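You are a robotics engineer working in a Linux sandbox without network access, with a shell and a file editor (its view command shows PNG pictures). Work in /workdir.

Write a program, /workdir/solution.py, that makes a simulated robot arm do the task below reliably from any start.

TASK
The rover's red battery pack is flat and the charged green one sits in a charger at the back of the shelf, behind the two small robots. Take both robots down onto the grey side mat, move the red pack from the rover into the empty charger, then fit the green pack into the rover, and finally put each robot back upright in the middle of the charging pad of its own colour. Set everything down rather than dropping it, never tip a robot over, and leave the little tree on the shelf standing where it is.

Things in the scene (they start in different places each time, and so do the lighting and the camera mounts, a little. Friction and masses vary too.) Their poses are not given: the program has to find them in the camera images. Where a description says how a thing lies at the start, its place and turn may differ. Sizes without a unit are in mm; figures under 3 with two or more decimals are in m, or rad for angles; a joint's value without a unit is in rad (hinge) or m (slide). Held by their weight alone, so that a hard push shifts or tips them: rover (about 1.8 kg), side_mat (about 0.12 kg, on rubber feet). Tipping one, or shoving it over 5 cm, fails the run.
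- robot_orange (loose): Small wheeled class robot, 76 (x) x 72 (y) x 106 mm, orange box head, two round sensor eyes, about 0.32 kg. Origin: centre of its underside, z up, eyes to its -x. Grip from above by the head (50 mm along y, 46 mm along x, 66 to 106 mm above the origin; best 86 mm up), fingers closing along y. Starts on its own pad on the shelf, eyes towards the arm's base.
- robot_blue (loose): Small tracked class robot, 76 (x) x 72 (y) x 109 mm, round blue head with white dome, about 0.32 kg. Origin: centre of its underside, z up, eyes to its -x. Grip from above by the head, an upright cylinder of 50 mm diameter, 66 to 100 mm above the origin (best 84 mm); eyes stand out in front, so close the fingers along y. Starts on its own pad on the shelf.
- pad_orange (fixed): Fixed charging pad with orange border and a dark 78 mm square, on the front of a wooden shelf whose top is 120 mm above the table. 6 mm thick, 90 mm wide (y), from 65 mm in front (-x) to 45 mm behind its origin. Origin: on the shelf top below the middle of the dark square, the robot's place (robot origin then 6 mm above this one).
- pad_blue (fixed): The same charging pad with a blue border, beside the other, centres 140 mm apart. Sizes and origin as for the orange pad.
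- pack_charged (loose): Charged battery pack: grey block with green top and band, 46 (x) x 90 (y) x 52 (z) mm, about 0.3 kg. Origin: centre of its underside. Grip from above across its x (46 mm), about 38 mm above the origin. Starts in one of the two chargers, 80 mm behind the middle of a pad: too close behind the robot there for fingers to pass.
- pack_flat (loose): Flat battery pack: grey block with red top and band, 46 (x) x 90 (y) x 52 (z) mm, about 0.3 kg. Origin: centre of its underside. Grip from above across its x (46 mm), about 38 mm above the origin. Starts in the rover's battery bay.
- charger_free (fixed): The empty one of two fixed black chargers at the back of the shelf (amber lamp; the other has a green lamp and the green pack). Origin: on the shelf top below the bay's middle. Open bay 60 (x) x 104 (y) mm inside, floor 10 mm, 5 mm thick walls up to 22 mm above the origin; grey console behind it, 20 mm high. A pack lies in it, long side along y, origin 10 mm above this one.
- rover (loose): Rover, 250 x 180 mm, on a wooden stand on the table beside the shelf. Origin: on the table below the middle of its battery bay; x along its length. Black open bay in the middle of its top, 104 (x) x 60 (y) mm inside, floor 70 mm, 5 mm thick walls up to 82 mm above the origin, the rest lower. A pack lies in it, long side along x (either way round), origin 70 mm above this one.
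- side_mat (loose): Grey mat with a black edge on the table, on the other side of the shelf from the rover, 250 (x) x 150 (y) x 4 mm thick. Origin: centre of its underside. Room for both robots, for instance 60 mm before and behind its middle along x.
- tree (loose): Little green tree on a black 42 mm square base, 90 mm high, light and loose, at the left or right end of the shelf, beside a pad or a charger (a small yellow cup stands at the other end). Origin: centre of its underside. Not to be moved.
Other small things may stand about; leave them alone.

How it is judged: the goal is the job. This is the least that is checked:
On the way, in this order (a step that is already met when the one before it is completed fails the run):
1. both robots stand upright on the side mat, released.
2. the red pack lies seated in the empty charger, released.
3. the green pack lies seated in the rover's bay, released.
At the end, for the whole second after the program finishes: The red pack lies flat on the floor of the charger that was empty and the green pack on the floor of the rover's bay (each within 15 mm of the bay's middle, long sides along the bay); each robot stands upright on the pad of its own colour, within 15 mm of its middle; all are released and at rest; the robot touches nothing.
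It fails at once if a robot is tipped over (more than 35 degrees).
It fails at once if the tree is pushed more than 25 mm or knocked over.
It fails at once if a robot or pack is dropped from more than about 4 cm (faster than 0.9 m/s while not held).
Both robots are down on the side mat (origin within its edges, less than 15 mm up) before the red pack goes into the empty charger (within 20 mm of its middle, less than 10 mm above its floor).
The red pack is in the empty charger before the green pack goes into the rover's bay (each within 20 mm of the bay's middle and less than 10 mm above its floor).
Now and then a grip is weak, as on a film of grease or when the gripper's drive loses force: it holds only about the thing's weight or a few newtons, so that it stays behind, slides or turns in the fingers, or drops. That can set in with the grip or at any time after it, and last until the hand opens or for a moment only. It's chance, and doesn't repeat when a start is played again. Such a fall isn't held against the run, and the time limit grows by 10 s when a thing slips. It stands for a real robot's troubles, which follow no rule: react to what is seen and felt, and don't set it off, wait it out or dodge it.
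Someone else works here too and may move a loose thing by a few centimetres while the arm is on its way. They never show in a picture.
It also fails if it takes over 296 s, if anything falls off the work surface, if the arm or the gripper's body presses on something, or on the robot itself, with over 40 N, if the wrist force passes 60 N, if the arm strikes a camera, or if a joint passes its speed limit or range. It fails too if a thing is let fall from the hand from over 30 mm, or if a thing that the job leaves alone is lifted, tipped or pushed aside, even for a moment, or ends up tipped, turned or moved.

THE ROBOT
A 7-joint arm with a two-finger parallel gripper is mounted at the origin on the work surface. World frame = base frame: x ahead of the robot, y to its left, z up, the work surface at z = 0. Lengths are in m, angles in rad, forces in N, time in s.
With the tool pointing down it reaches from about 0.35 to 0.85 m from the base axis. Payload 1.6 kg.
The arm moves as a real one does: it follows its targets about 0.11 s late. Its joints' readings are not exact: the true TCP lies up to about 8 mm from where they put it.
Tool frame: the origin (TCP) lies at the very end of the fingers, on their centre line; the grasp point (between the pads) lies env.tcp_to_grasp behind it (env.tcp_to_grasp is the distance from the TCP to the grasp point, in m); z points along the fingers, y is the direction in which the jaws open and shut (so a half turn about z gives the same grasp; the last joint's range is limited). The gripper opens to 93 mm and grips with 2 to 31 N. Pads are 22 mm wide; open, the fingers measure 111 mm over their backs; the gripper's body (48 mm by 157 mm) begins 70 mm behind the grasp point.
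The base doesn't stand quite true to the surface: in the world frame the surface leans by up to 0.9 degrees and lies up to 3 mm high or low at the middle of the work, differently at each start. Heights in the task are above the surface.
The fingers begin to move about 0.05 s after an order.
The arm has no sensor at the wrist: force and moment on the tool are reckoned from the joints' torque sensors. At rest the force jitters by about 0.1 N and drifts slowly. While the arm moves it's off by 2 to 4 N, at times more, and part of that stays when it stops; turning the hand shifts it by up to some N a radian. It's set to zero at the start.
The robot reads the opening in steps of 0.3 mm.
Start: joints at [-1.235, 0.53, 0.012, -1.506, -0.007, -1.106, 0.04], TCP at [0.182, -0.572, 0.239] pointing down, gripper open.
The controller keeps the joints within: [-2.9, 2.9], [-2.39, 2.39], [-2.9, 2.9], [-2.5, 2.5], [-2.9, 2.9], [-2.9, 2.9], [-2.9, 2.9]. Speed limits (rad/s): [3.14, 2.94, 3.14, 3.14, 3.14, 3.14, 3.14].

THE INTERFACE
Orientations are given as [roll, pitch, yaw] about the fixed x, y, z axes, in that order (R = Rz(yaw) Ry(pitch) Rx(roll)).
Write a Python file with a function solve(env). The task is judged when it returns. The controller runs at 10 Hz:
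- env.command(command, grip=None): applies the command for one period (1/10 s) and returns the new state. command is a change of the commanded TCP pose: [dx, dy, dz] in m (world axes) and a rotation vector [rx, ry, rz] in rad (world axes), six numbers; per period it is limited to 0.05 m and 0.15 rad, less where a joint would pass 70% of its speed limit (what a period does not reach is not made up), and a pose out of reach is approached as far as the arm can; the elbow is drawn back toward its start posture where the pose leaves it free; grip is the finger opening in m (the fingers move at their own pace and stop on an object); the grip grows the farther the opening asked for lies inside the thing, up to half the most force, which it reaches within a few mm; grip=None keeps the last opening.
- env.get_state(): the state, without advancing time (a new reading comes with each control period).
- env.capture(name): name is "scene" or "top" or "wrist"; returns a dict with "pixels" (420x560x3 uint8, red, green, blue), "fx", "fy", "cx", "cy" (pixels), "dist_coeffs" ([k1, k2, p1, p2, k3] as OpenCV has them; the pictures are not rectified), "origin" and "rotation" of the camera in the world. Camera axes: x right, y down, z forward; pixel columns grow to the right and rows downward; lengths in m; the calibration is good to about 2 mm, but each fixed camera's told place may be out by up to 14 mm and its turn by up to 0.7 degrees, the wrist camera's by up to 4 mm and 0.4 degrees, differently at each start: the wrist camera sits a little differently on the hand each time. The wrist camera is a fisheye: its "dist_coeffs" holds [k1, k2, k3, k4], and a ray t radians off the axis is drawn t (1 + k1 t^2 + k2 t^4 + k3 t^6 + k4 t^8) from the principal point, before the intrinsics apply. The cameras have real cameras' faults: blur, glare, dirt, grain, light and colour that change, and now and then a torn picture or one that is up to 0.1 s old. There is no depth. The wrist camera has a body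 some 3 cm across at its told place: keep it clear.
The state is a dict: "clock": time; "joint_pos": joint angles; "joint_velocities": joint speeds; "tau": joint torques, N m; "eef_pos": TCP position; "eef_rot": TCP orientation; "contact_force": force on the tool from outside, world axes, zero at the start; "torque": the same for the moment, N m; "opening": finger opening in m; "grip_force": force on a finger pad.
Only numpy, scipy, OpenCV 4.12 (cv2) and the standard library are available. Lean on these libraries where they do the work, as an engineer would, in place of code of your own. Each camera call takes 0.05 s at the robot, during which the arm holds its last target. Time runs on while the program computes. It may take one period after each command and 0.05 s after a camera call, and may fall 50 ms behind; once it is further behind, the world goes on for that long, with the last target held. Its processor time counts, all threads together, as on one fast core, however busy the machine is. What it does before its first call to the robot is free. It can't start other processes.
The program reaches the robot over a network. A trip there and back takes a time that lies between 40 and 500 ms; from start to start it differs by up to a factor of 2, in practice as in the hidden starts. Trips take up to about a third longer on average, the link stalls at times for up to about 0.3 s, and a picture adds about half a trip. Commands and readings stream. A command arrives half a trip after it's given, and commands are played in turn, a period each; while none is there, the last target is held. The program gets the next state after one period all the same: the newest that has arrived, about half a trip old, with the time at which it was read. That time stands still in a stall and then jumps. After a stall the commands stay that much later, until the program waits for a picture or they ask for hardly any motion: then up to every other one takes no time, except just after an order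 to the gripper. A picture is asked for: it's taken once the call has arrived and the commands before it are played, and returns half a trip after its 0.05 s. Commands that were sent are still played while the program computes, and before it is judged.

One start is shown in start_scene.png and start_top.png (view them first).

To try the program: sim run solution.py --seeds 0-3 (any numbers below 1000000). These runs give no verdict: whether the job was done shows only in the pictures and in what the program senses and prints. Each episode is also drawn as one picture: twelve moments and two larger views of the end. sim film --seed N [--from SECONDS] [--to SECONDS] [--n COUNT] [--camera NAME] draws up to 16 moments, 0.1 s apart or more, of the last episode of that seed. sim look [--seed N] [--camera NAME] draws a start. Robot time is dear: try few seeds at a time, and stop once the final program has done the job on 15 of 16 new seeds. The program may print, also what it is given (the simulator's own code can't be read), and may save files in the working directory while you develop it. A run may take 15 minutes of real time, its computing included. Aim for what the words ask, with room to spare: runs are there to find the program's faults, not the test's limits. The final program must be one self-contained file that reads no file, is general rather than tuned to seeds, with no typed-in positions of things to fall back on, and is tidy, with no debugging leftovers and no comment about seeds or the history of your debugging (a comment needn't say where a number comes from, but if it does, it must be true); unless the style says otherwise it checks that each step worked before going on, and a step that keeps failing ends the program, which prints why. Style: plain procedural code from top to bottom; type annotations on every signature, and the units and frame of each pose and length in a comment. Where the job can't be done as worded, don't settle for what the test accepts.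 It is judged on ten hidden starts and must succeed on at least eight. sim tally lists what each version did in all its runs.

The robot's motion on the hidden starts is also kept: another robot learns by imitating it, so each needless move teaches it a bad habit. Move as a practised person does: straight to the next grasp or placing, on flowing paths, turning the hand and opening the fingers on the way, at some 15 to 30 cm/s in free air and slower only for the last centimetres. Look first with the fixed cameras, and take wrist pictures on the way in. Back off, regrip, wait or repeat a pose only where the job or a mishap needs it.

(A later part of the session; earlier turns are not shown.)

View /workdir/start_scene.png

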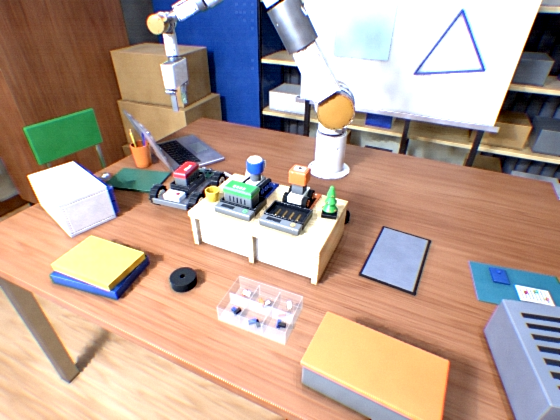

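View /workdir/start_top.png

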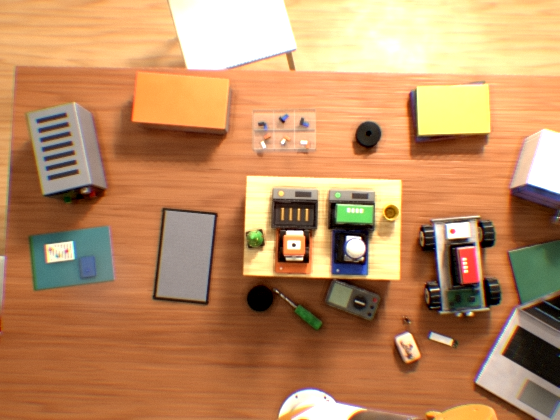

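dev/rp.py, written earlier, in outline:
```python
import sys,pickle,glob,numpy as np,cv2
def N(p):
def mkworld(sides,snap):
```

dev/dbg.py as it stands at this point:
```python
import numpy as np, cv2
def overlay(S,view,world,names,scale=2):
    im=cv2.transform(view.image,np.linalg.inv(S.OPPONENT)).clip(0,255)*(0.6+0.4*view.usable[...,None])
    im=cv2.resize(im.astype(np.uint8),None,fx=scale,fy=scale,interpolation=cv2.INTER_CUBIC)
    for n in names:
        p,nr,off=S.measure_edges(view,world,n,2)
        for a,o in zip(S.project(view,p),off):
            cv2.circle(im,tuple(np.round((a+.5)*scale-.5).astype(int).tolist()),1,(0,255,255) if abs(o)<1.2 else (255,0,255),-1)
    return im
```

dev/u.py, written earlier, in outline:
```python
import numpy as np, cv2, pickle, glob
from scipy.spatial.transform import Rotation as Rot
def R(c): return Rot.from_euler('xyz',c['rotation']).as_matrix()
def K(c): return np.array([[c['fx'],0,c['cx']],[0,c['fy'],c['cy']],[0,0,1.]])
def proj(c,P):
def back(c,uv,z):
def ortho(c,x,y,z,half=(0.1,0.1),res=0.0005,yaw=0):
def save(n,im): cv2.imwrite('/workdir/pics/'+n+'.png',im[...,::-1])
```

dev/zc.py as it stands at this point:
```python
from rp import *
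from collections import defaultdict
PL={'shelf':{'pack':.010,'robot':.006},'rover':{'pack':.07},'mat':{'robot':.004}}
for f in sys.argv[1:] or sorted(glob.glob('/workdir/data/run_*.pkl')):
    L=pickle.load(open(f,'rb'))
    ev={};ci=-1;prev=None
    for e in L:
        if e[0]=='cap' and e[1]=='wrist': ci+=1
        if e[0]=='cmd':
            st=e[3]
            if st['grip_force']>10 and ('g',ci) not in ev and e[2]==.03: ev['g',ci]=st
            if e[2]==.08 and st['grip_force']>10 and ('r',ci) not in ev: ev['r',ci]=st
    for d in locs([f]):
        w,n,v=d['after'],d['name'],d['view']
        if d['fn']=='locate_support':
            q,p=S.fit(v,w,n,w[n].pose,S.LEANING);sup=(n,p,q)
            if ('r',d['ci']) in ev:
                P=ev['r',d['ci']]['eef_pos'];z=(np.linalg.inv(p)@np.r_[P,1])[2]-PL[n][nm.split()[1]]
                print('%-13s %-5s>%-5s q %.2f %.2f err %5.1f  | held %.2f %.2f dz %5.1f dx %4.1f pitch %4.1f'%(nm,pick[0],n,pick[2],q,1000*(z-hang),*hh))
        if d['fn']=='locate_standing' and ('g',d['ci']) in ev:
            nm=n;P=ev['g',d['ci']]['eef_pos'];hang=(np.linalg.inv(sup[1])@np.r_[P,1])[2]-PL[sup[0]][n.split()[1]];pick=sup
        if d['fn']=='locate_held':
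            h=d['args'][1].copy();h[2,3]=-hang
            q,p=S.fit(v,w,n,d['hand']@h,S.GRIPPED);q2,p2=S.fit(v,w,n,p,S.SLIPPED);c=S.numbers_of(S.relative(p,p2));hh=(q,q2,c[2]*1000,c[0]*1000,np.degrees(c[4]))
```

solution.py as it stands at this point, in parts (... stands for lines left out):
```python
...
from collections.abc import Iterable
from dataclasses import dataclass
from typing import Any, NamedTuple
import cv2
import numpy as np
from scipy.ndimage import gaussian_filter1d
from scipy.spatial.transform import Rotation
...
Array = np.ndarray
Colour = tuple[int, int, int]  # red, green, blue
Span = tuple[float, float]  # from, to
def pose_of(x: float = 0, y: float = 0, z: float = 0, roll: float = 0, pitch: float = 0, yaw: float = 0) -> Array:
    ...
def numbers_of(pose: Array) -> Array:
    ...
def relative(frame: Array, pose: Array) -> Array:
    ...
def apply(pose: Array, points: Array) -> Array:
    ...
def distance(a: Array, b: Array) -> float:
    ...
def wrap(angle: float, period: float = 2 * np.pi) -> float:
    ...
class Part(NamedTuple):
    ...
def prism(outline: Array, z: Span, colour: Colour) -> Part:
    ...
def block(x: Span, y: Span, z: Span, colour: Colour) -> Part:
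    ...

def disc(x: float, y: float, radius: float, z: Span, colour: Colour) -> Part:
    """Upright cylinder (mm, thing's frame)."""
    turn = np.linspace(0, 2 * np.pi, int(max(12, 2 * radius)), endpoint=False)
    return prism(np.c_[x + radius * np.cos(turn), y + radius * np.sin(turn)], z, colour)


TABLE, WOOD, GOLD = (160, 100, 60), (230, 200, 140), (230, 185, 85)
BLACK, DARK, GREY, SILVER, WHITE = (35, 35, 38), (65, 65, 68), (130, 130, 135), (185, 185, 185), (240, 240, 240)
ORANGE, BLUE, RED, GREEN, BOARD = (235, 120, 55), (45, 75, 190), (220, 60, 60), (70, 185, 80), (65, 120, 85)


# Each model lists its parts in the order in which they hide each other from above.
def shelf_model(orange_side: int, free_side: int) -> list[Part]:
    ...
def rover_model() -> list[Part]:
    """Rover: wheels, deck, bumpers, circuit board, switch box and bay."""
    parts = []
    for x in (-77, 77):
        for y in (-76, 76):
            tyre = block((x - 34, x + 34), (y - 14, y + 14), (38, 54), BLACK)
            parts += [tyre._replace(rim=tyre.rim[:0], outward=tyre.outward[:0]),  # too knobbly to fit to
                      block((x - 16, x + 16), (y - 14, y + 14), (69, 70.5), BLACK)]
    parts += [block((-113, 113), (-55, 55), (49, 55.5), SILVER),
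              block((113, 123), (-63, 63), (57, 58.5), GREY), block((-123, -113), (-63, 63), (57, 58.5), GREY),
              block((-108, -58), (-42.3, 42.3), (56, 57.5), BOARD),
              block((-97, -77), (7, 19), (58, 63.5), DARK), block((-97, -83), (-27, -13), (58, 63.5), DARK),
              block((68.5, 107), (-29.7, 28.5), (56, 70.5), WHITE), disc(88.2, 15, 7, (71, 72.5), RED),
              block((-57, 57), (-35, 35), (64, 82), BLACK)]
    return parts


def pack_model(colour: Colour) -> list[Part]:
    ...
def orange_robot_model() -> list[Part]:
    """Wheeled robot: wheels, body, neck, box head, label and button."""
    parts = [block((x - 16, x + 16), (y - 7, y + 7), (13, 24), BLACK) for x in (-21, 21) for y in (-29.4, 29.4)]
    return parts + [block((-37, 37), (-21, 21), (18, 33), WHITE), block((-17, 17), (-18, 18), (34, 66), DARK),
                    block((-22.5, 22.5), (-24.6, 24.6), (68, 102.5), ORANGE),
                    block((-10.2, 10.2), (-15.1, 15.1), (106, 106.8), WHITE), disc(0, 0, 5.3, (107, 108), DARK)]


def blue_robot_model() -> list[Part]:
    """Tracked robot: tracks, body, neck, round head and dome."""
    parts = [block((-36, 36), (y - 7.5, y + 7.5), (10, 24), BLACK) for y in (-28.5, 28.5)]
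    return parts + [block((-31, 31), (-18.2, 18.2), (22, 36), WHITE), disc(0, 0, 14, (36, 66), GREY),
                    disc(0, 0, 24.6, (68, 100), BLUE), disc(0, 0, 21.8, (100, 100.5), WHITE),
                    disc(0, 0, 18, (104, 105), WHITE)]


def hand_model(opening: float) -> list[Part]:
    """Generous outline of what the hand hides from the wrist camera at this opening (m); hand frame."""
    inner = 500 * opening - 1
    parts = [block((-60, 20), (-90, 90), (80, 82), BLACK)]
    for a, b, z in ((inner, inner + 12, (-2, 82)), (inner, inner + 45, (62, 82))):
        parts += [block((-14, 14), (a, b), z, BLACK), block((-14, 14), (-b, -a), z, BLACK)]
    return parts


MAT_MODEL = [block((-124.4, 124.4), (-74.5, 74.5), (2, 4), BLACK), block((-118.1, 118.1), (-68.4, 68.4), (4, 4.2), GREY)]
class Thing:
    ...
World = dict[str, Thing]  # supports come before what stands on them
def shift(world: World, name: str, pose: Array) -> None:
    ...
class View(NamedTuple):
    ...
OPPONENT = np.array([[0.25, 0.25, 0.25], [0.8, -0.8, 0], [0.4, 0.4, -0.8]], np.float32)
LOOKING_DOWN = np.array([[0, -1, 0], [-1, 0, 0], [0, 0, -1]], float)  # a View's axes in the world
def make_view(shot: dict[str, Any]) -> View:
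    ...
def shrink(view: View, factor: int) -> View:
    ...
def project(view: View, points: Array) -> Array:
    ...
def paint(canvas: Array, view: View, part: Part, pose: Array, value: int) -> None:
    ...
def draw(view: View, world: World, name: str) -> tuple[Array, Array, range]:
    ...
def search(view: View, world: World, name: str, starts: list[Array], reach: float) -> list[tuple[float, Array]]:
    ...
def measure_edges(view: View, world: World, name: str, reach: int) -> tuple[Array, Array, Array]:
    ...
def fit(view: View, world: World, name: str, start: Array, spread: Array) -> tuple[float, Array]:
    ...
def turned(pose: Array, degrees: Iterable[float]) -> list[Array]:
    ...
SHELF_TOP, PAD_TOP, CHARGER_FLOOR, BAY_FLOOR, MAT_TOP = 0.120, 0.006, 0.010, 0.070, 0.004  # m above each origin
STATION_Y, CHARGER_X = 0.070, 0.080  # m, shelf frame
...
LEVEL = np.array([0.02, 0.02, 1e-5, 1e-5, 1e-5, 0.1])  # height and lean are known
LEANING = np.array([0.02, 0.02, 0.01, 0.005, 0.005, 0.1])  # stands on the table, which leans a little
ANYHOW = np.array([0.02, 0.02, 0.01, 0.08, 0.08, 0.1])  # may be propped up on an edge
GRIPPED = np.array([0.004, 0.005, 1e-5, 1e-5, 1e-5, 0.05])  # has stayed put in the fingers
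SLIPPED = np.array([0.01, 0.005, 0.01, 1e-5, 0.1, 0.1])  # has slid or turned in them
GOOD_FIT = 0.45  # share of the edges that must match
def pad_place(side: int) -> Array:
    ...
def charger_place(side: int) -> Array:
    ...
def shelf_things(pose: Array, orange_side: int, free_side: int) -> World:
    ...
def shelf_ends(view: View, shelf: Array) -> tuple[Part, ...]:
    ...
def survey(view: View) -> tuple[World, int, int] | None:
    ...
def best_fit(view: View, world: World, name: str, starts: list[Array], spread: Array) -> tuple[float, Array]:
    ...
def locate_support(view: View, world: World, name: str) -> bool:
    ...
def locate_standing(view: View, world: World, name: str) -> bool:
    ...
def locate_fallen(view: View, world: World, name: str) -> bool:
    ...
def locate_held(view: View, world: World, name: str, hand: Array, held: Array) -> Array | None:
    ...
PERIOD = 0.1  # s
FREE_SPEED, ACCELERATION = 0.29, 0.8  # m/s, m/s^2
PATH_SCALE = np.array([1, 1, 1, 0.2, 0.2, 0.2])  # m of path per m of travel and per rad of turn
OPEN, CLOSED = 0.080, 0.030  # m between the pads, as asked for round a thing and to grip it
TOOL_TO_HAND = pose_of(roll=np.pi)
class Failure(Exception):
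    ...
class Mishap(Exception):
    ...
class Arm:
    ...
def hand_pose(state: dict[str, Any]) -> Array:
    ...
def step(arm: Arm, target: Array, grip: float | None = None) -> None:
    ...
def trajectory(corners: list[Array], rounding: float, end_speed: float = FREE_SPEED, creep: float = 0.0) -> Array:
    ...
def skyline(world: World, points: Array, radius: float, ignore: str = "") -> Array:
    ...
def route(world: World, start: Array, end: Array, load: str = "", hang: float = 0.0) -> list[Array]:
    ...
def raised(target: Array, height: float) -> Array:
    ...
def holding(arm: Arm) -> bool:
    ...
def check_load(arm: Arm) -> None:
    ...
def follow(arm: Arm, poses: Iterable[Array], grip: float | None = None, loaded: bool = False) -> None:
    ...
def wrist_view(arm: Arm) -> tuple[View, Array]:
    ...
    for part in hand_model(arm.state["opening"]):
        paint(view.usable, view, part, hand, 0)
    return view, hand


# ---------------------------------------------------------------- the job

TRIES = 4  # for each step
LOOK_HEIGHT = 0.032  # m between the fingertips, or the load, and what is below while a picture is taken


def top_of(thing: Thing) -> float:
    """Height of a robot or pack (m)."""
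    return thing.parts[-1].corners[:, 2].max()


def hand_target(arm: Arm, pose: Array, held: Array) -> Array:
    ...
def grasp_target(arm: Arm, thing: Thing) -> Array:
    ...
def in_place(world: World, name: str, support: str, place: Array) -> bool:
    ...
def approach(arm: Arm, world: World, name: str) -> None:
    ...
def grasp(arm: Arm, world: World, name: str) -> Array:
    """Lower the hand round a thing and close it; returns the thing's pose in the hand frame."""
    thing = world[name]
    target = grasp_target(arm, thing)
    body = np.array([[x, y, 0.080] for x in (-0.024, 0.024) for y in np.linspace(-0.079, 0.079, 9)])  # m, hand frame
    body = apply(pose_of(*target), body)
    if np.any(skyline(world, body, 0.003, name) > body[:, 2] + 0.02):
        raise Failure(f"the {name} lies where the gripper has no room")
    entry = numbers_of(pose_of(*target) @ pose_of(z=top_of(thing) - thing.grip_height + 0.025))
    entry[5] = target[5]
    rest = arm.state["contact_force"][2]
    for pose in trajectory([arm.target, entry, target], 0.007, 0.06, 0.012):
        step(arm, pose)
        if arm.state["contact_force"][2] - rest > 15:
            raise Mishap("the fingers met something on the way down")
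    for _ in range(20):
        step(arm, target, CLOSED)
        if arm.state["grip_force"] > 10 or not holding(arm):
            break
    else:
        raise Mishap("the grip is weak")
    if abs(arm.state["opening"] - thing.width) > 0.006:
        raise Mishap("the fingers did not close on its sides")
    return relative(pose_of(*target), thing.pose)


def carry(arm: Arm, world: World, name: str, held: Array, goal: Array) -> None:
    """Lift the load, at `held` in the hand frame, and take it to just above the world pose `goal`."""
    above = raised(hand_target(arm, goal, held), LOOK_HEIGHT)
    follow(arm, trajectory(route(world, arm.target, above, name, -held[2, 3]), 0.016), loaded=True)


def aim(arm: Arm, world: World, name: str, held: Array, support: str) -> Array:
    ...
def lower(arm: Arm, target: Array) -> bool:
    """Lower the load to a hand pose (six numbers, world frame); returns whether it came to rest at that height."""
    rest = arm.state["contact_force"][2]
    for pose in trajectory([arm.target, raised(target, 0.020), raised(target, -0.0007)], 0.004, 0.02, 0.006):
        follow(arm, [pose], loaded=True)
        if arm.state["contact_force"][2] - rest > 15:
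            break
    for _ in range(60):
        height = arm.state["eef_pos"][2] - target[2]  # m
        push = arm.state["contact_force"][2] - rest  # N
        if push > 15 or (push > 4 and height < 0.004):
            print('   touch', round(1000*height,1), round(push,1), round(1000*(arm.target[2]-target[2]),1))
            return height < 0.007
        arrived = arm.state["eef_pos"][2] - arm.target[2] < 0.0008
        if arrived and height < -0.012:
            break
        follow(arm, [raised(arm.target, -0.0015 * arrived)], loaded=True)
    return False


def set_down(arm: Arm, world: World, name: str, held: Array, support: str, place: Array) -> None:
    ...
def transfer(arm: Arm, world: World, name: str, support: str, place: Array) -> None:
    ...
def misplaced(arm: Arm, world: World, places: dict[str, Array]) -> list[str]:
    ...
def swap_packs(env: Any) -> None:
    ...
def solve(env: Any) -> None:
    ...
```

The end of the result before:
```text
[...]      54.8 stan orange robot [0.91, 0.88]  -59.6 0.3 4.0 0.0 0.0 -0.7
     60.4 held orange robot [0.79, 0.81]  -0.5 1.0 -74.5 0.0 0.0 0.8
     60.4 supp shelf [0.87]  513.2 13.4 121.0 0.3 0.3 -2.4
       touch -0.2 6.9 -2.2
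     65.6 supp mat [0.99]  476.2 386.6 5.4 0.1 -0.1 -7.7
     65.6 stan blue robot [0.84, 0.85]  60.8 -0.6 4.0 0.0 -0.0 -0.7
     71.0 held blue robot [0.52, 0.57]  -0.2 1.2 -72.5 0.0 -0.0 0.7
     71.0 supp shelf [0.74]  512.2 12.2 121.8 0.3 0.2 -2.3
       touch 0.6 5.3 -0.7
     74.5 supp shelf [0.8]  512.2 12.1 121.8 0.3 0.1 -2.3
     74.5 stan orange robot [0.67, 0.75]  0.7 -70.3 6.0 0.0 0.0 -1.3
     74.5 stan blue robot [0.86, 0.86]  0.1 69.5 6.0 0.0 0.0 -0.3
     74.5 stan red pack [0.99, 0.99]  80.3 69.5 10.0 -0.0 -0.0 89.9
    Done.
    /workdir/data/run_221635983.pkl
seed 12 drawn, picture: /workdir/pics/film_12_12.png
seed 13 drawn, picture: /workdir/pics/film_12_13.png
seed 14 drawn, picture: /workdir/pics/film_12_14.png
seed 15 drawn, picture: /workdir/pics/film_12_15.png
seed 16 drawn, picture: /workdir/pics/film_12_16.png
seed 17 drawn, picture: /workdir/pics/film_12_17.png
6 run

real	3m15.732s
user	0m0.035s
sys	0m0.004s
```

```bash
cd /workdir/dev; cat > ov.py <<'E'
from rp import *
from dbg import *
from u import save
ims=[]
F=sorted(glob.glob('/workdir/data/run_*.pkl'))[4:]
D=[d for d in locs(F) if d['fn']=='locate_held']
for nm,k in (('blue robot',6),('green pack',3)):
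  for d in sorted([d for d in D if d['name']==nm],key=lambda d:d['shares'][0])[:k]:
    w=d['after'];v=d['view'];c=S.project(v,S.apply(w[nm].pose,np.array([[0,0,.06]])))[0].astype(int)
    c=np.clip(c,95,565)
    ims.append(overlay(S,v,w,[nm],3)[3*(c[1]-95):3*(c[1]+95),3*(c[0]-95):3*(c[0]+95)])
save('a',np.vstack([np.hstack(ims[3*i:3*i+3]) for i in range(3)]))
E
python3 ov.py; cat > dips.py <<'E'
import pickle,glob,sys
for f in sys.argv[1:] or sorted(glob.glob('/workdir/data/run_*.pkl')):
    t0=None;out=[];g=None;n=0
    for e in pickle.load(open(f,'rb')):
        if e[0]!='cmd':continue
        s=e[3]
        if e[2] is not None: g=e[2]
        if g==.08: t0=None;continue
        if t0 is None and s['grip_force']>1: t0=s['clock'];n+=1
        if t0 and s['grip_force']<14: out.append('#%d+%.1f:%.0fN/%.0f'%(n,s['clock']-t0,s['grip_force'],s['opening']*1000))
    print(f[-13:],*out[:30])
E
python3 dips.py
```

View /workdir/pics/a.png

```text
220944646.pkl
221207924.pkl
221220965.pkl #1+0.2:13N/50 #1+0.3:10N/50 #1+0.4:10N/50 #1+0.5:10N/50 #1+0.6:10N/50 #1+0.7:10N/50 #1+0.8:0N/44 #1+0.9:0N/33
221224874.pkl #1+1.1:0N/37
221522330.pkl
221534567.pkl
221541960.pkl #1+0.9:0N/41
221549147.pkl #2+0.2:9N/50 #2+0.3:8N/50 #2+0.4:8N/50 #2+0.5:8N/50 #2+0.6:8N/50 #2+0.7:8N/50 #2+0.8:8N/50 #2+0.9:8N/50 #2+1.0:8N/50 #2+1.1:0N/39
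221603062.pkl
221635983.pkl #1+0.0:3N/50 #2+0.2:8N/50 #2+0.3:8N/50 #2+0.4:8N/50 #2+0.5:8N/50 #2+0.6:8N/50 #2+0.7:8N/50 #2+0.8:8N/50 #2+0.9:8N/50 #2+1.0:8N/50 #2+1.1:0N/33
```

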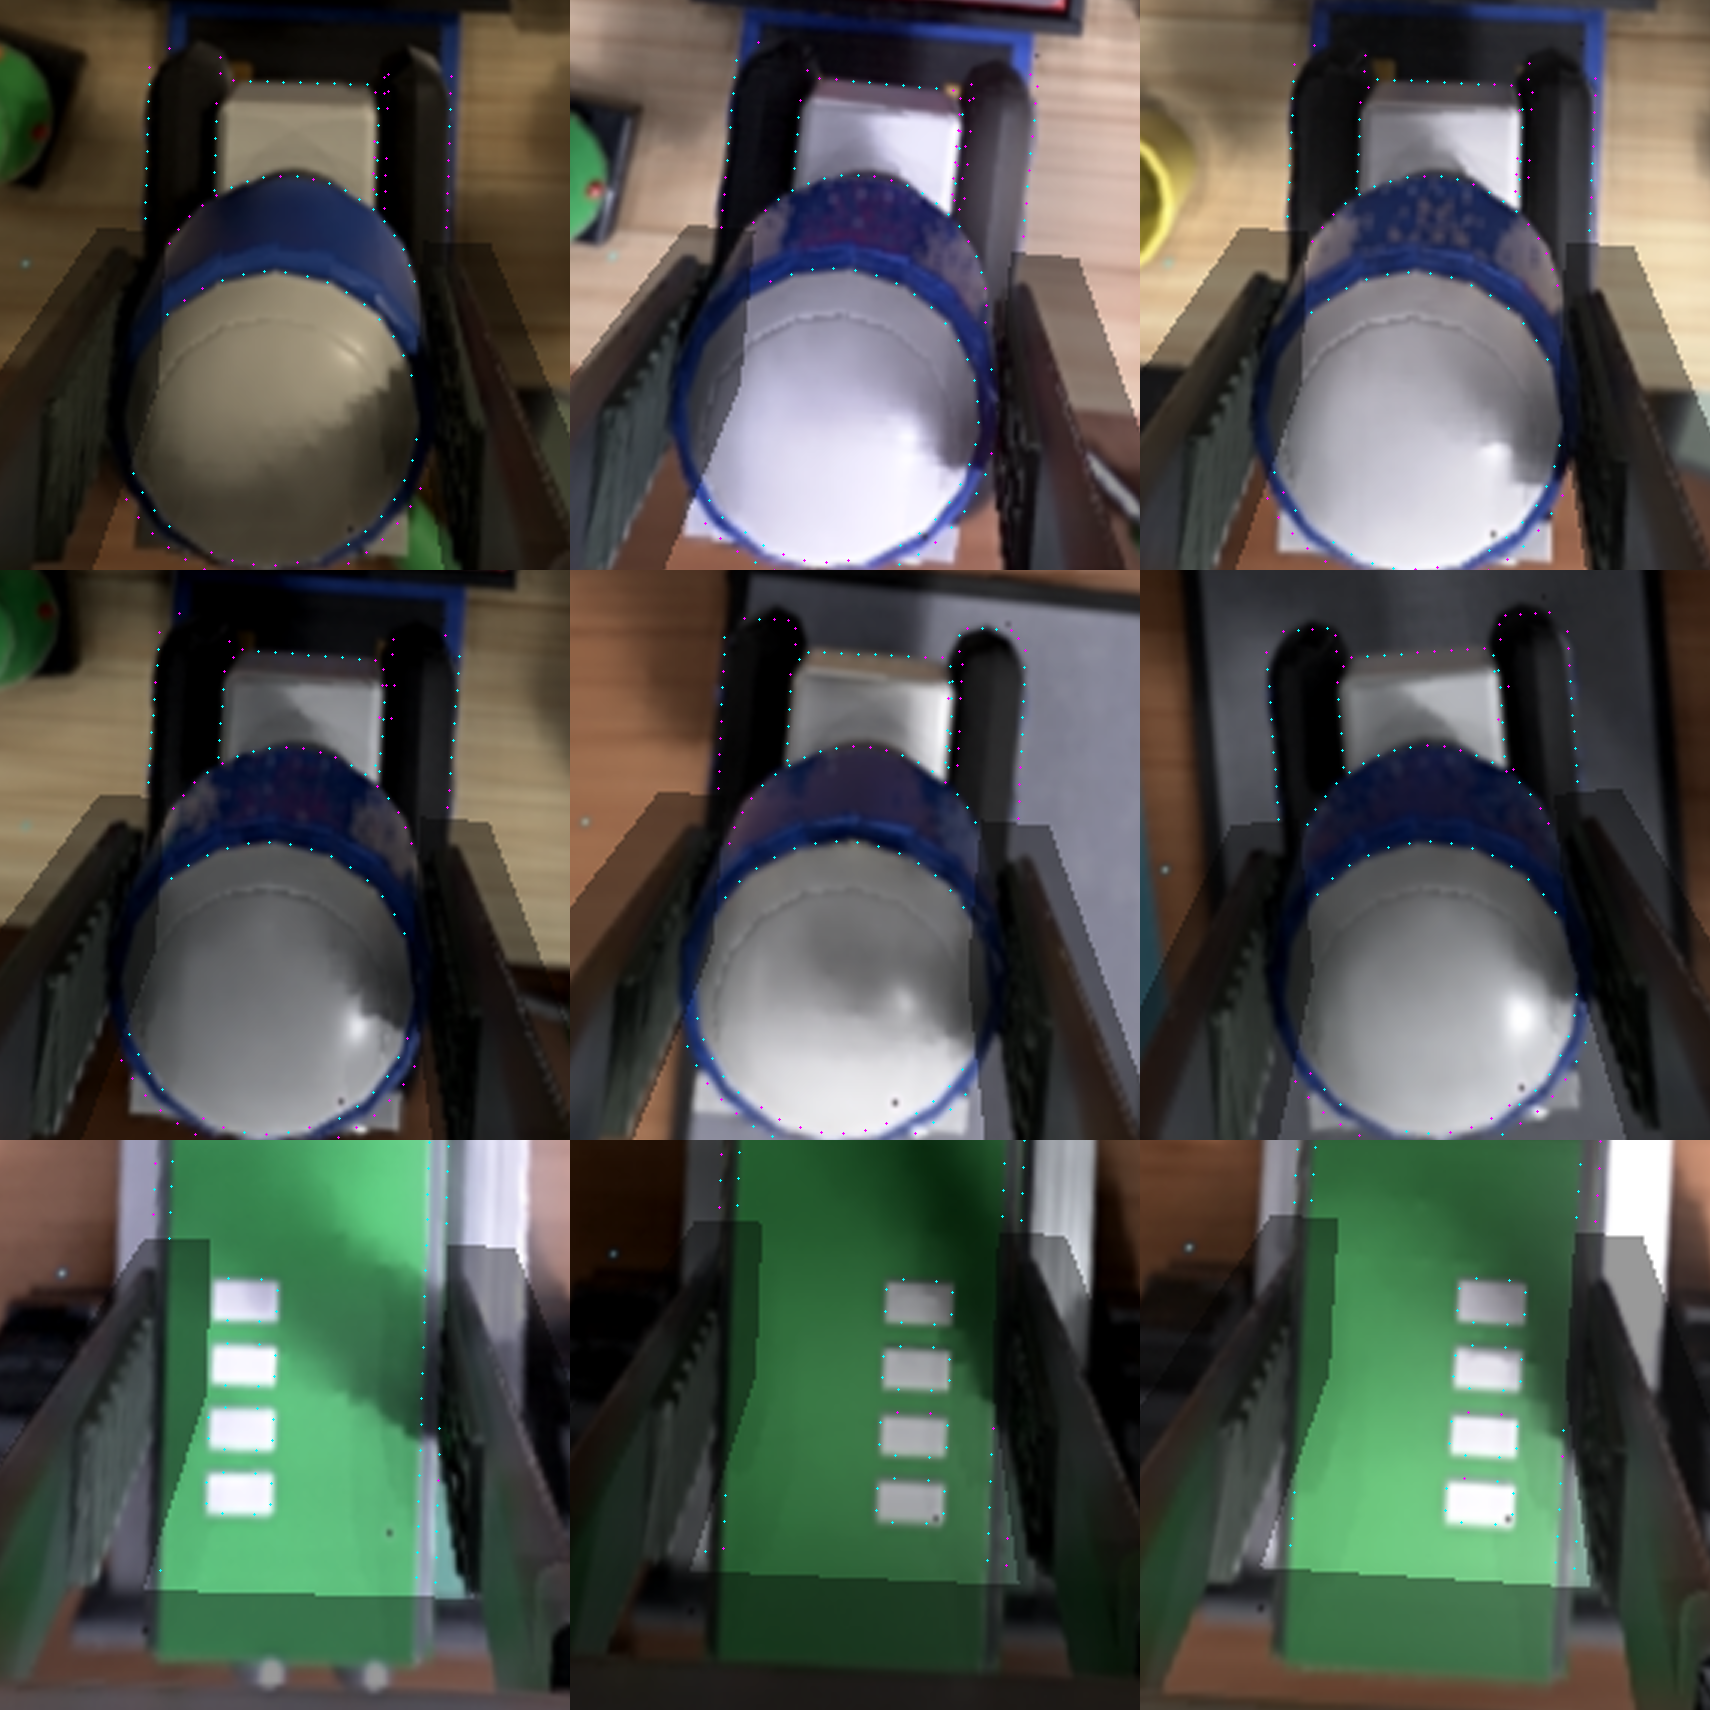

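```bash
cd /workdir/dev; python3 - <<'E'
exec(open('ed.py').read())
r('''TABLE, WOOD, GOLD =''','''def rough(part: Part) -> Part:
    """A part that only approximates the real outline: it is drawn, but its edges are not fitted to."""
    return part._replace(rim=part.rim[:0], outward=part.outward[:0])


TABLE, WOOD, GOLD =''')
cut('    parts = []\n    for x in (-77','    parts += [block((-113','''    wheels = [(x, y) for x in (-77, 77) for y in (-76, 76)]
    parts = [rough(block((x - 34, x + 34), (y - 14, y + 14), (38, 54), BLACK)) for x, y in wheels]
    parts += [block((x - 16, x + 16), (y - 14, y + 14), (69, 70.5), BLACK) for x, y in wheels]
''')
cut('def blue_robot_model','def hand_model','''def blue_robot_model() -> list[Part]:
    """Tracked robot: tracks, body, neck, eyes, round head and dome."""
    parts = [rough(block((-36, 36), (y - 8, y + 8), (10, 24), BLACK)) for y in (-27.5, 27.5)]
    parts += [block((-26, 26), (y - 8, y + 8), (22, 24), BLACK) for y in (-28, 28)]
    return parts + [block((-31, 31), (-18.2, 18.2), (22, 36), WHITE), rough(disc(0, 0, 14, (36, 66), GREY)),
                    rough(block((-27, -22), (-19, 19), (74, 92), WHITE)),
                    disc(0, 0, 24.6, (68, 100), BLUE), disc(0, 0, 21.8, (100, 100.5), WHITE),
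                    rough(disc(0, 0, 18, (104, 105), WHITE))]


''')
r('''    above = raised(hand_target(arm, goal, held), LOOK_HEIGHT)
    follow(arm, trajectory(route(world, arm.target, above, name, -held[2, 3]), 0.016), loaded=True)
''','''    start, above = arm.target, raised(hand_target(arm, goal, held), LOOK_HEIGHT)
    for pose in trajectory(route(world, start, above, name, -held[2, 3]), 0.016):
        follow(arm, [pose], loaded=True)
        if arm.state["grip_force"] < FIRM_GRIP and np.linalg.norm((pose - start)[:3]) < 0.03:
            follow(arm, trajectory([pose, start], 0.004, 0.04, 0.006))
            raise Mishap("the grip went weak")
''')
r('if arm.state["grip_force"] > 10 or','if arm.state["grip_force"] > FIRM_GRIP or')
r('TRIES = 4  # for each step\n','TRIES = 4  # for each step\nFIRM_GRIP = 12.0  # N on a pad; a sound grip has about 15\n')
r("            print('   touch', round(1000*height,1), round(push,1), round(1000*(arm.target[2]-target[2]),1))\n","")
done()
E
python3 zc.py | sort | awk '{k=$1" "$2; q=$(NF-7); print}' | grep blue | cut -c1-100; cat > tear.py <<'E'
from rp import *
from u import save
R=[]
ims=[(f[-13:]+str(i),e[2]['pixels']) for f in sorted(glob.glob('/workdir/data/run_*.pkl')) for i,e in enumerate(pickle.load(open(f,'rb'))) if e[0]=='cap']+[(f,cv2.imread(f)[...,::-1]) for f in glob.glob('../data/tops/*')]
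for n,im in ims:
    g=cv2.blur(im.astype(np.float32).mean(2),(3,1));d=np.abs(np.diff(g,axis=0)).mean(1)
    r=d[2:-2]/(0.5*(d[:-4]+d[4:]));R.append((r.max(),r.argmax()+2,n,im))
R.sort(key=lambda x:-x[0]);print(len(R),[(round(float(x[0]),1),int(x[1]),x[2]) for x in R[:10]])
save('a',np.vstack([np.hstack([x[3] for x in R[3*i:3*i+3]]) for i in range(2)]))
E
python3 tear.py
```

View /workdir/pics/a.png

```text
blue robot    mat  >shelf q 0.96 0.87 err   0.5  | held 0.68 0.75 dz  -1.0 dx -0.4 pitch -0.0
blue robot    mat  >shelf q 0.97 0.87 err   0.1  | held 0.63 0.68 dz  -0.7 dx -0.2 pitch -0.1
blue robot    mat  >shelf q 0.97 0.94 err   0.1  | held 0.79 0.82 dz  -1.5 dx  0.0 pitch -0.7
blue robot    mat  >shelf q 0.98 0.79 err   0.2  | held 0.71 0.75 dz  -0.7 dx  0.5 pitch -0.6
blue robot    mat  >shelf q 0.99 0.84 err  -0.3  | held 0.76 0.75 dz  -0.9 dx -0.9 pitch  0.3
blue robot    mat  >shelf q 0.99 0.85 err   0.3  | held 0.79 0.75 dz  -1.4 dx -0.3 pitch -0.3
blue robot    mat  >shelf q 1.00 0.74 err  -0.1  | held 0.79 0.85 dz  -1.1 dx -0.1 pitch -0.3
blue robot    mat  >shelf q 1.00 0.74 err  -0.2  | held 0.70 0.71 dz  -1.4 dx  0.1 pitch -0.5
blue robot    mat  >shelf q 1.00 0.87 err   0.1  | held 0.75 0.82 dz  -0.9 dx -0.2 pitch -0.3
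blue robot    shelf>mat   q 0.72 0.98 err  -0.0  | held 0.76 0.79 dz  -0.7 dx  0.5 pitch -0.6
blue robot    shelf>mat   q 0.73 0.98 err   0.1  | held 0.74 0.80 dz  -0.8 dx  0.5 pitch -0.6
blue robot    shelf>mat   q 0.83 0.94 err  -0.3  | held 0.69 0.71 dz  -0.7 dx  0.2 pitch -0.3
blue robot    shelf>mat   q 0.83 0.99 err   0.3  | held 0.72 0.80 dz  -1.6 dx  0.5 pitch -0.9
blue robot    shelf>mat   q 0.84 0.98 err   0.5  | held 0.78 0.88 dz  -1.5 dx  0.4 pitch -1.0
blue robot    shelf>mat   q 0.86 0.97 err   0.8  | held 0.61 0.68 dz  -1.1 dx  0.6 pitch -0.8
blue robot    shelf>mat   q 0.87 0.98 err   0.5  | held 0.71 0.83 dz  -1.1 dx  0.5 pitch -0.9
blue robot    shelf>mat   q 0.87 0.99 err   1.0  | held 0.79 0.83 dz  -1.4 dx -0.1 pitch -0.5
blue robot    shelf>mat   q 0.92 0.99 err  -0.6  | held 0.83 0.84 dz  -0.5 dx  0.6 pitch -0.6
191 [(8.1, 364, '221534567.pkl192'), (5.5, 162, '../data/tops/38.png'), (5.1, 244, '221603062.pkl309'), (4.9, 183, '../data/tops/34.png'), (4.3, 278, '221549147.pkl82'), (4.2, 280, '221635983.pkl233'), (4.1, 177, '220944646.pkl78'), (4.0, 249, '221541960.pkl358'), (4.0, 171, '221534567.pkl587'), (4.0, 153, '../data/tops/20.png')]
```

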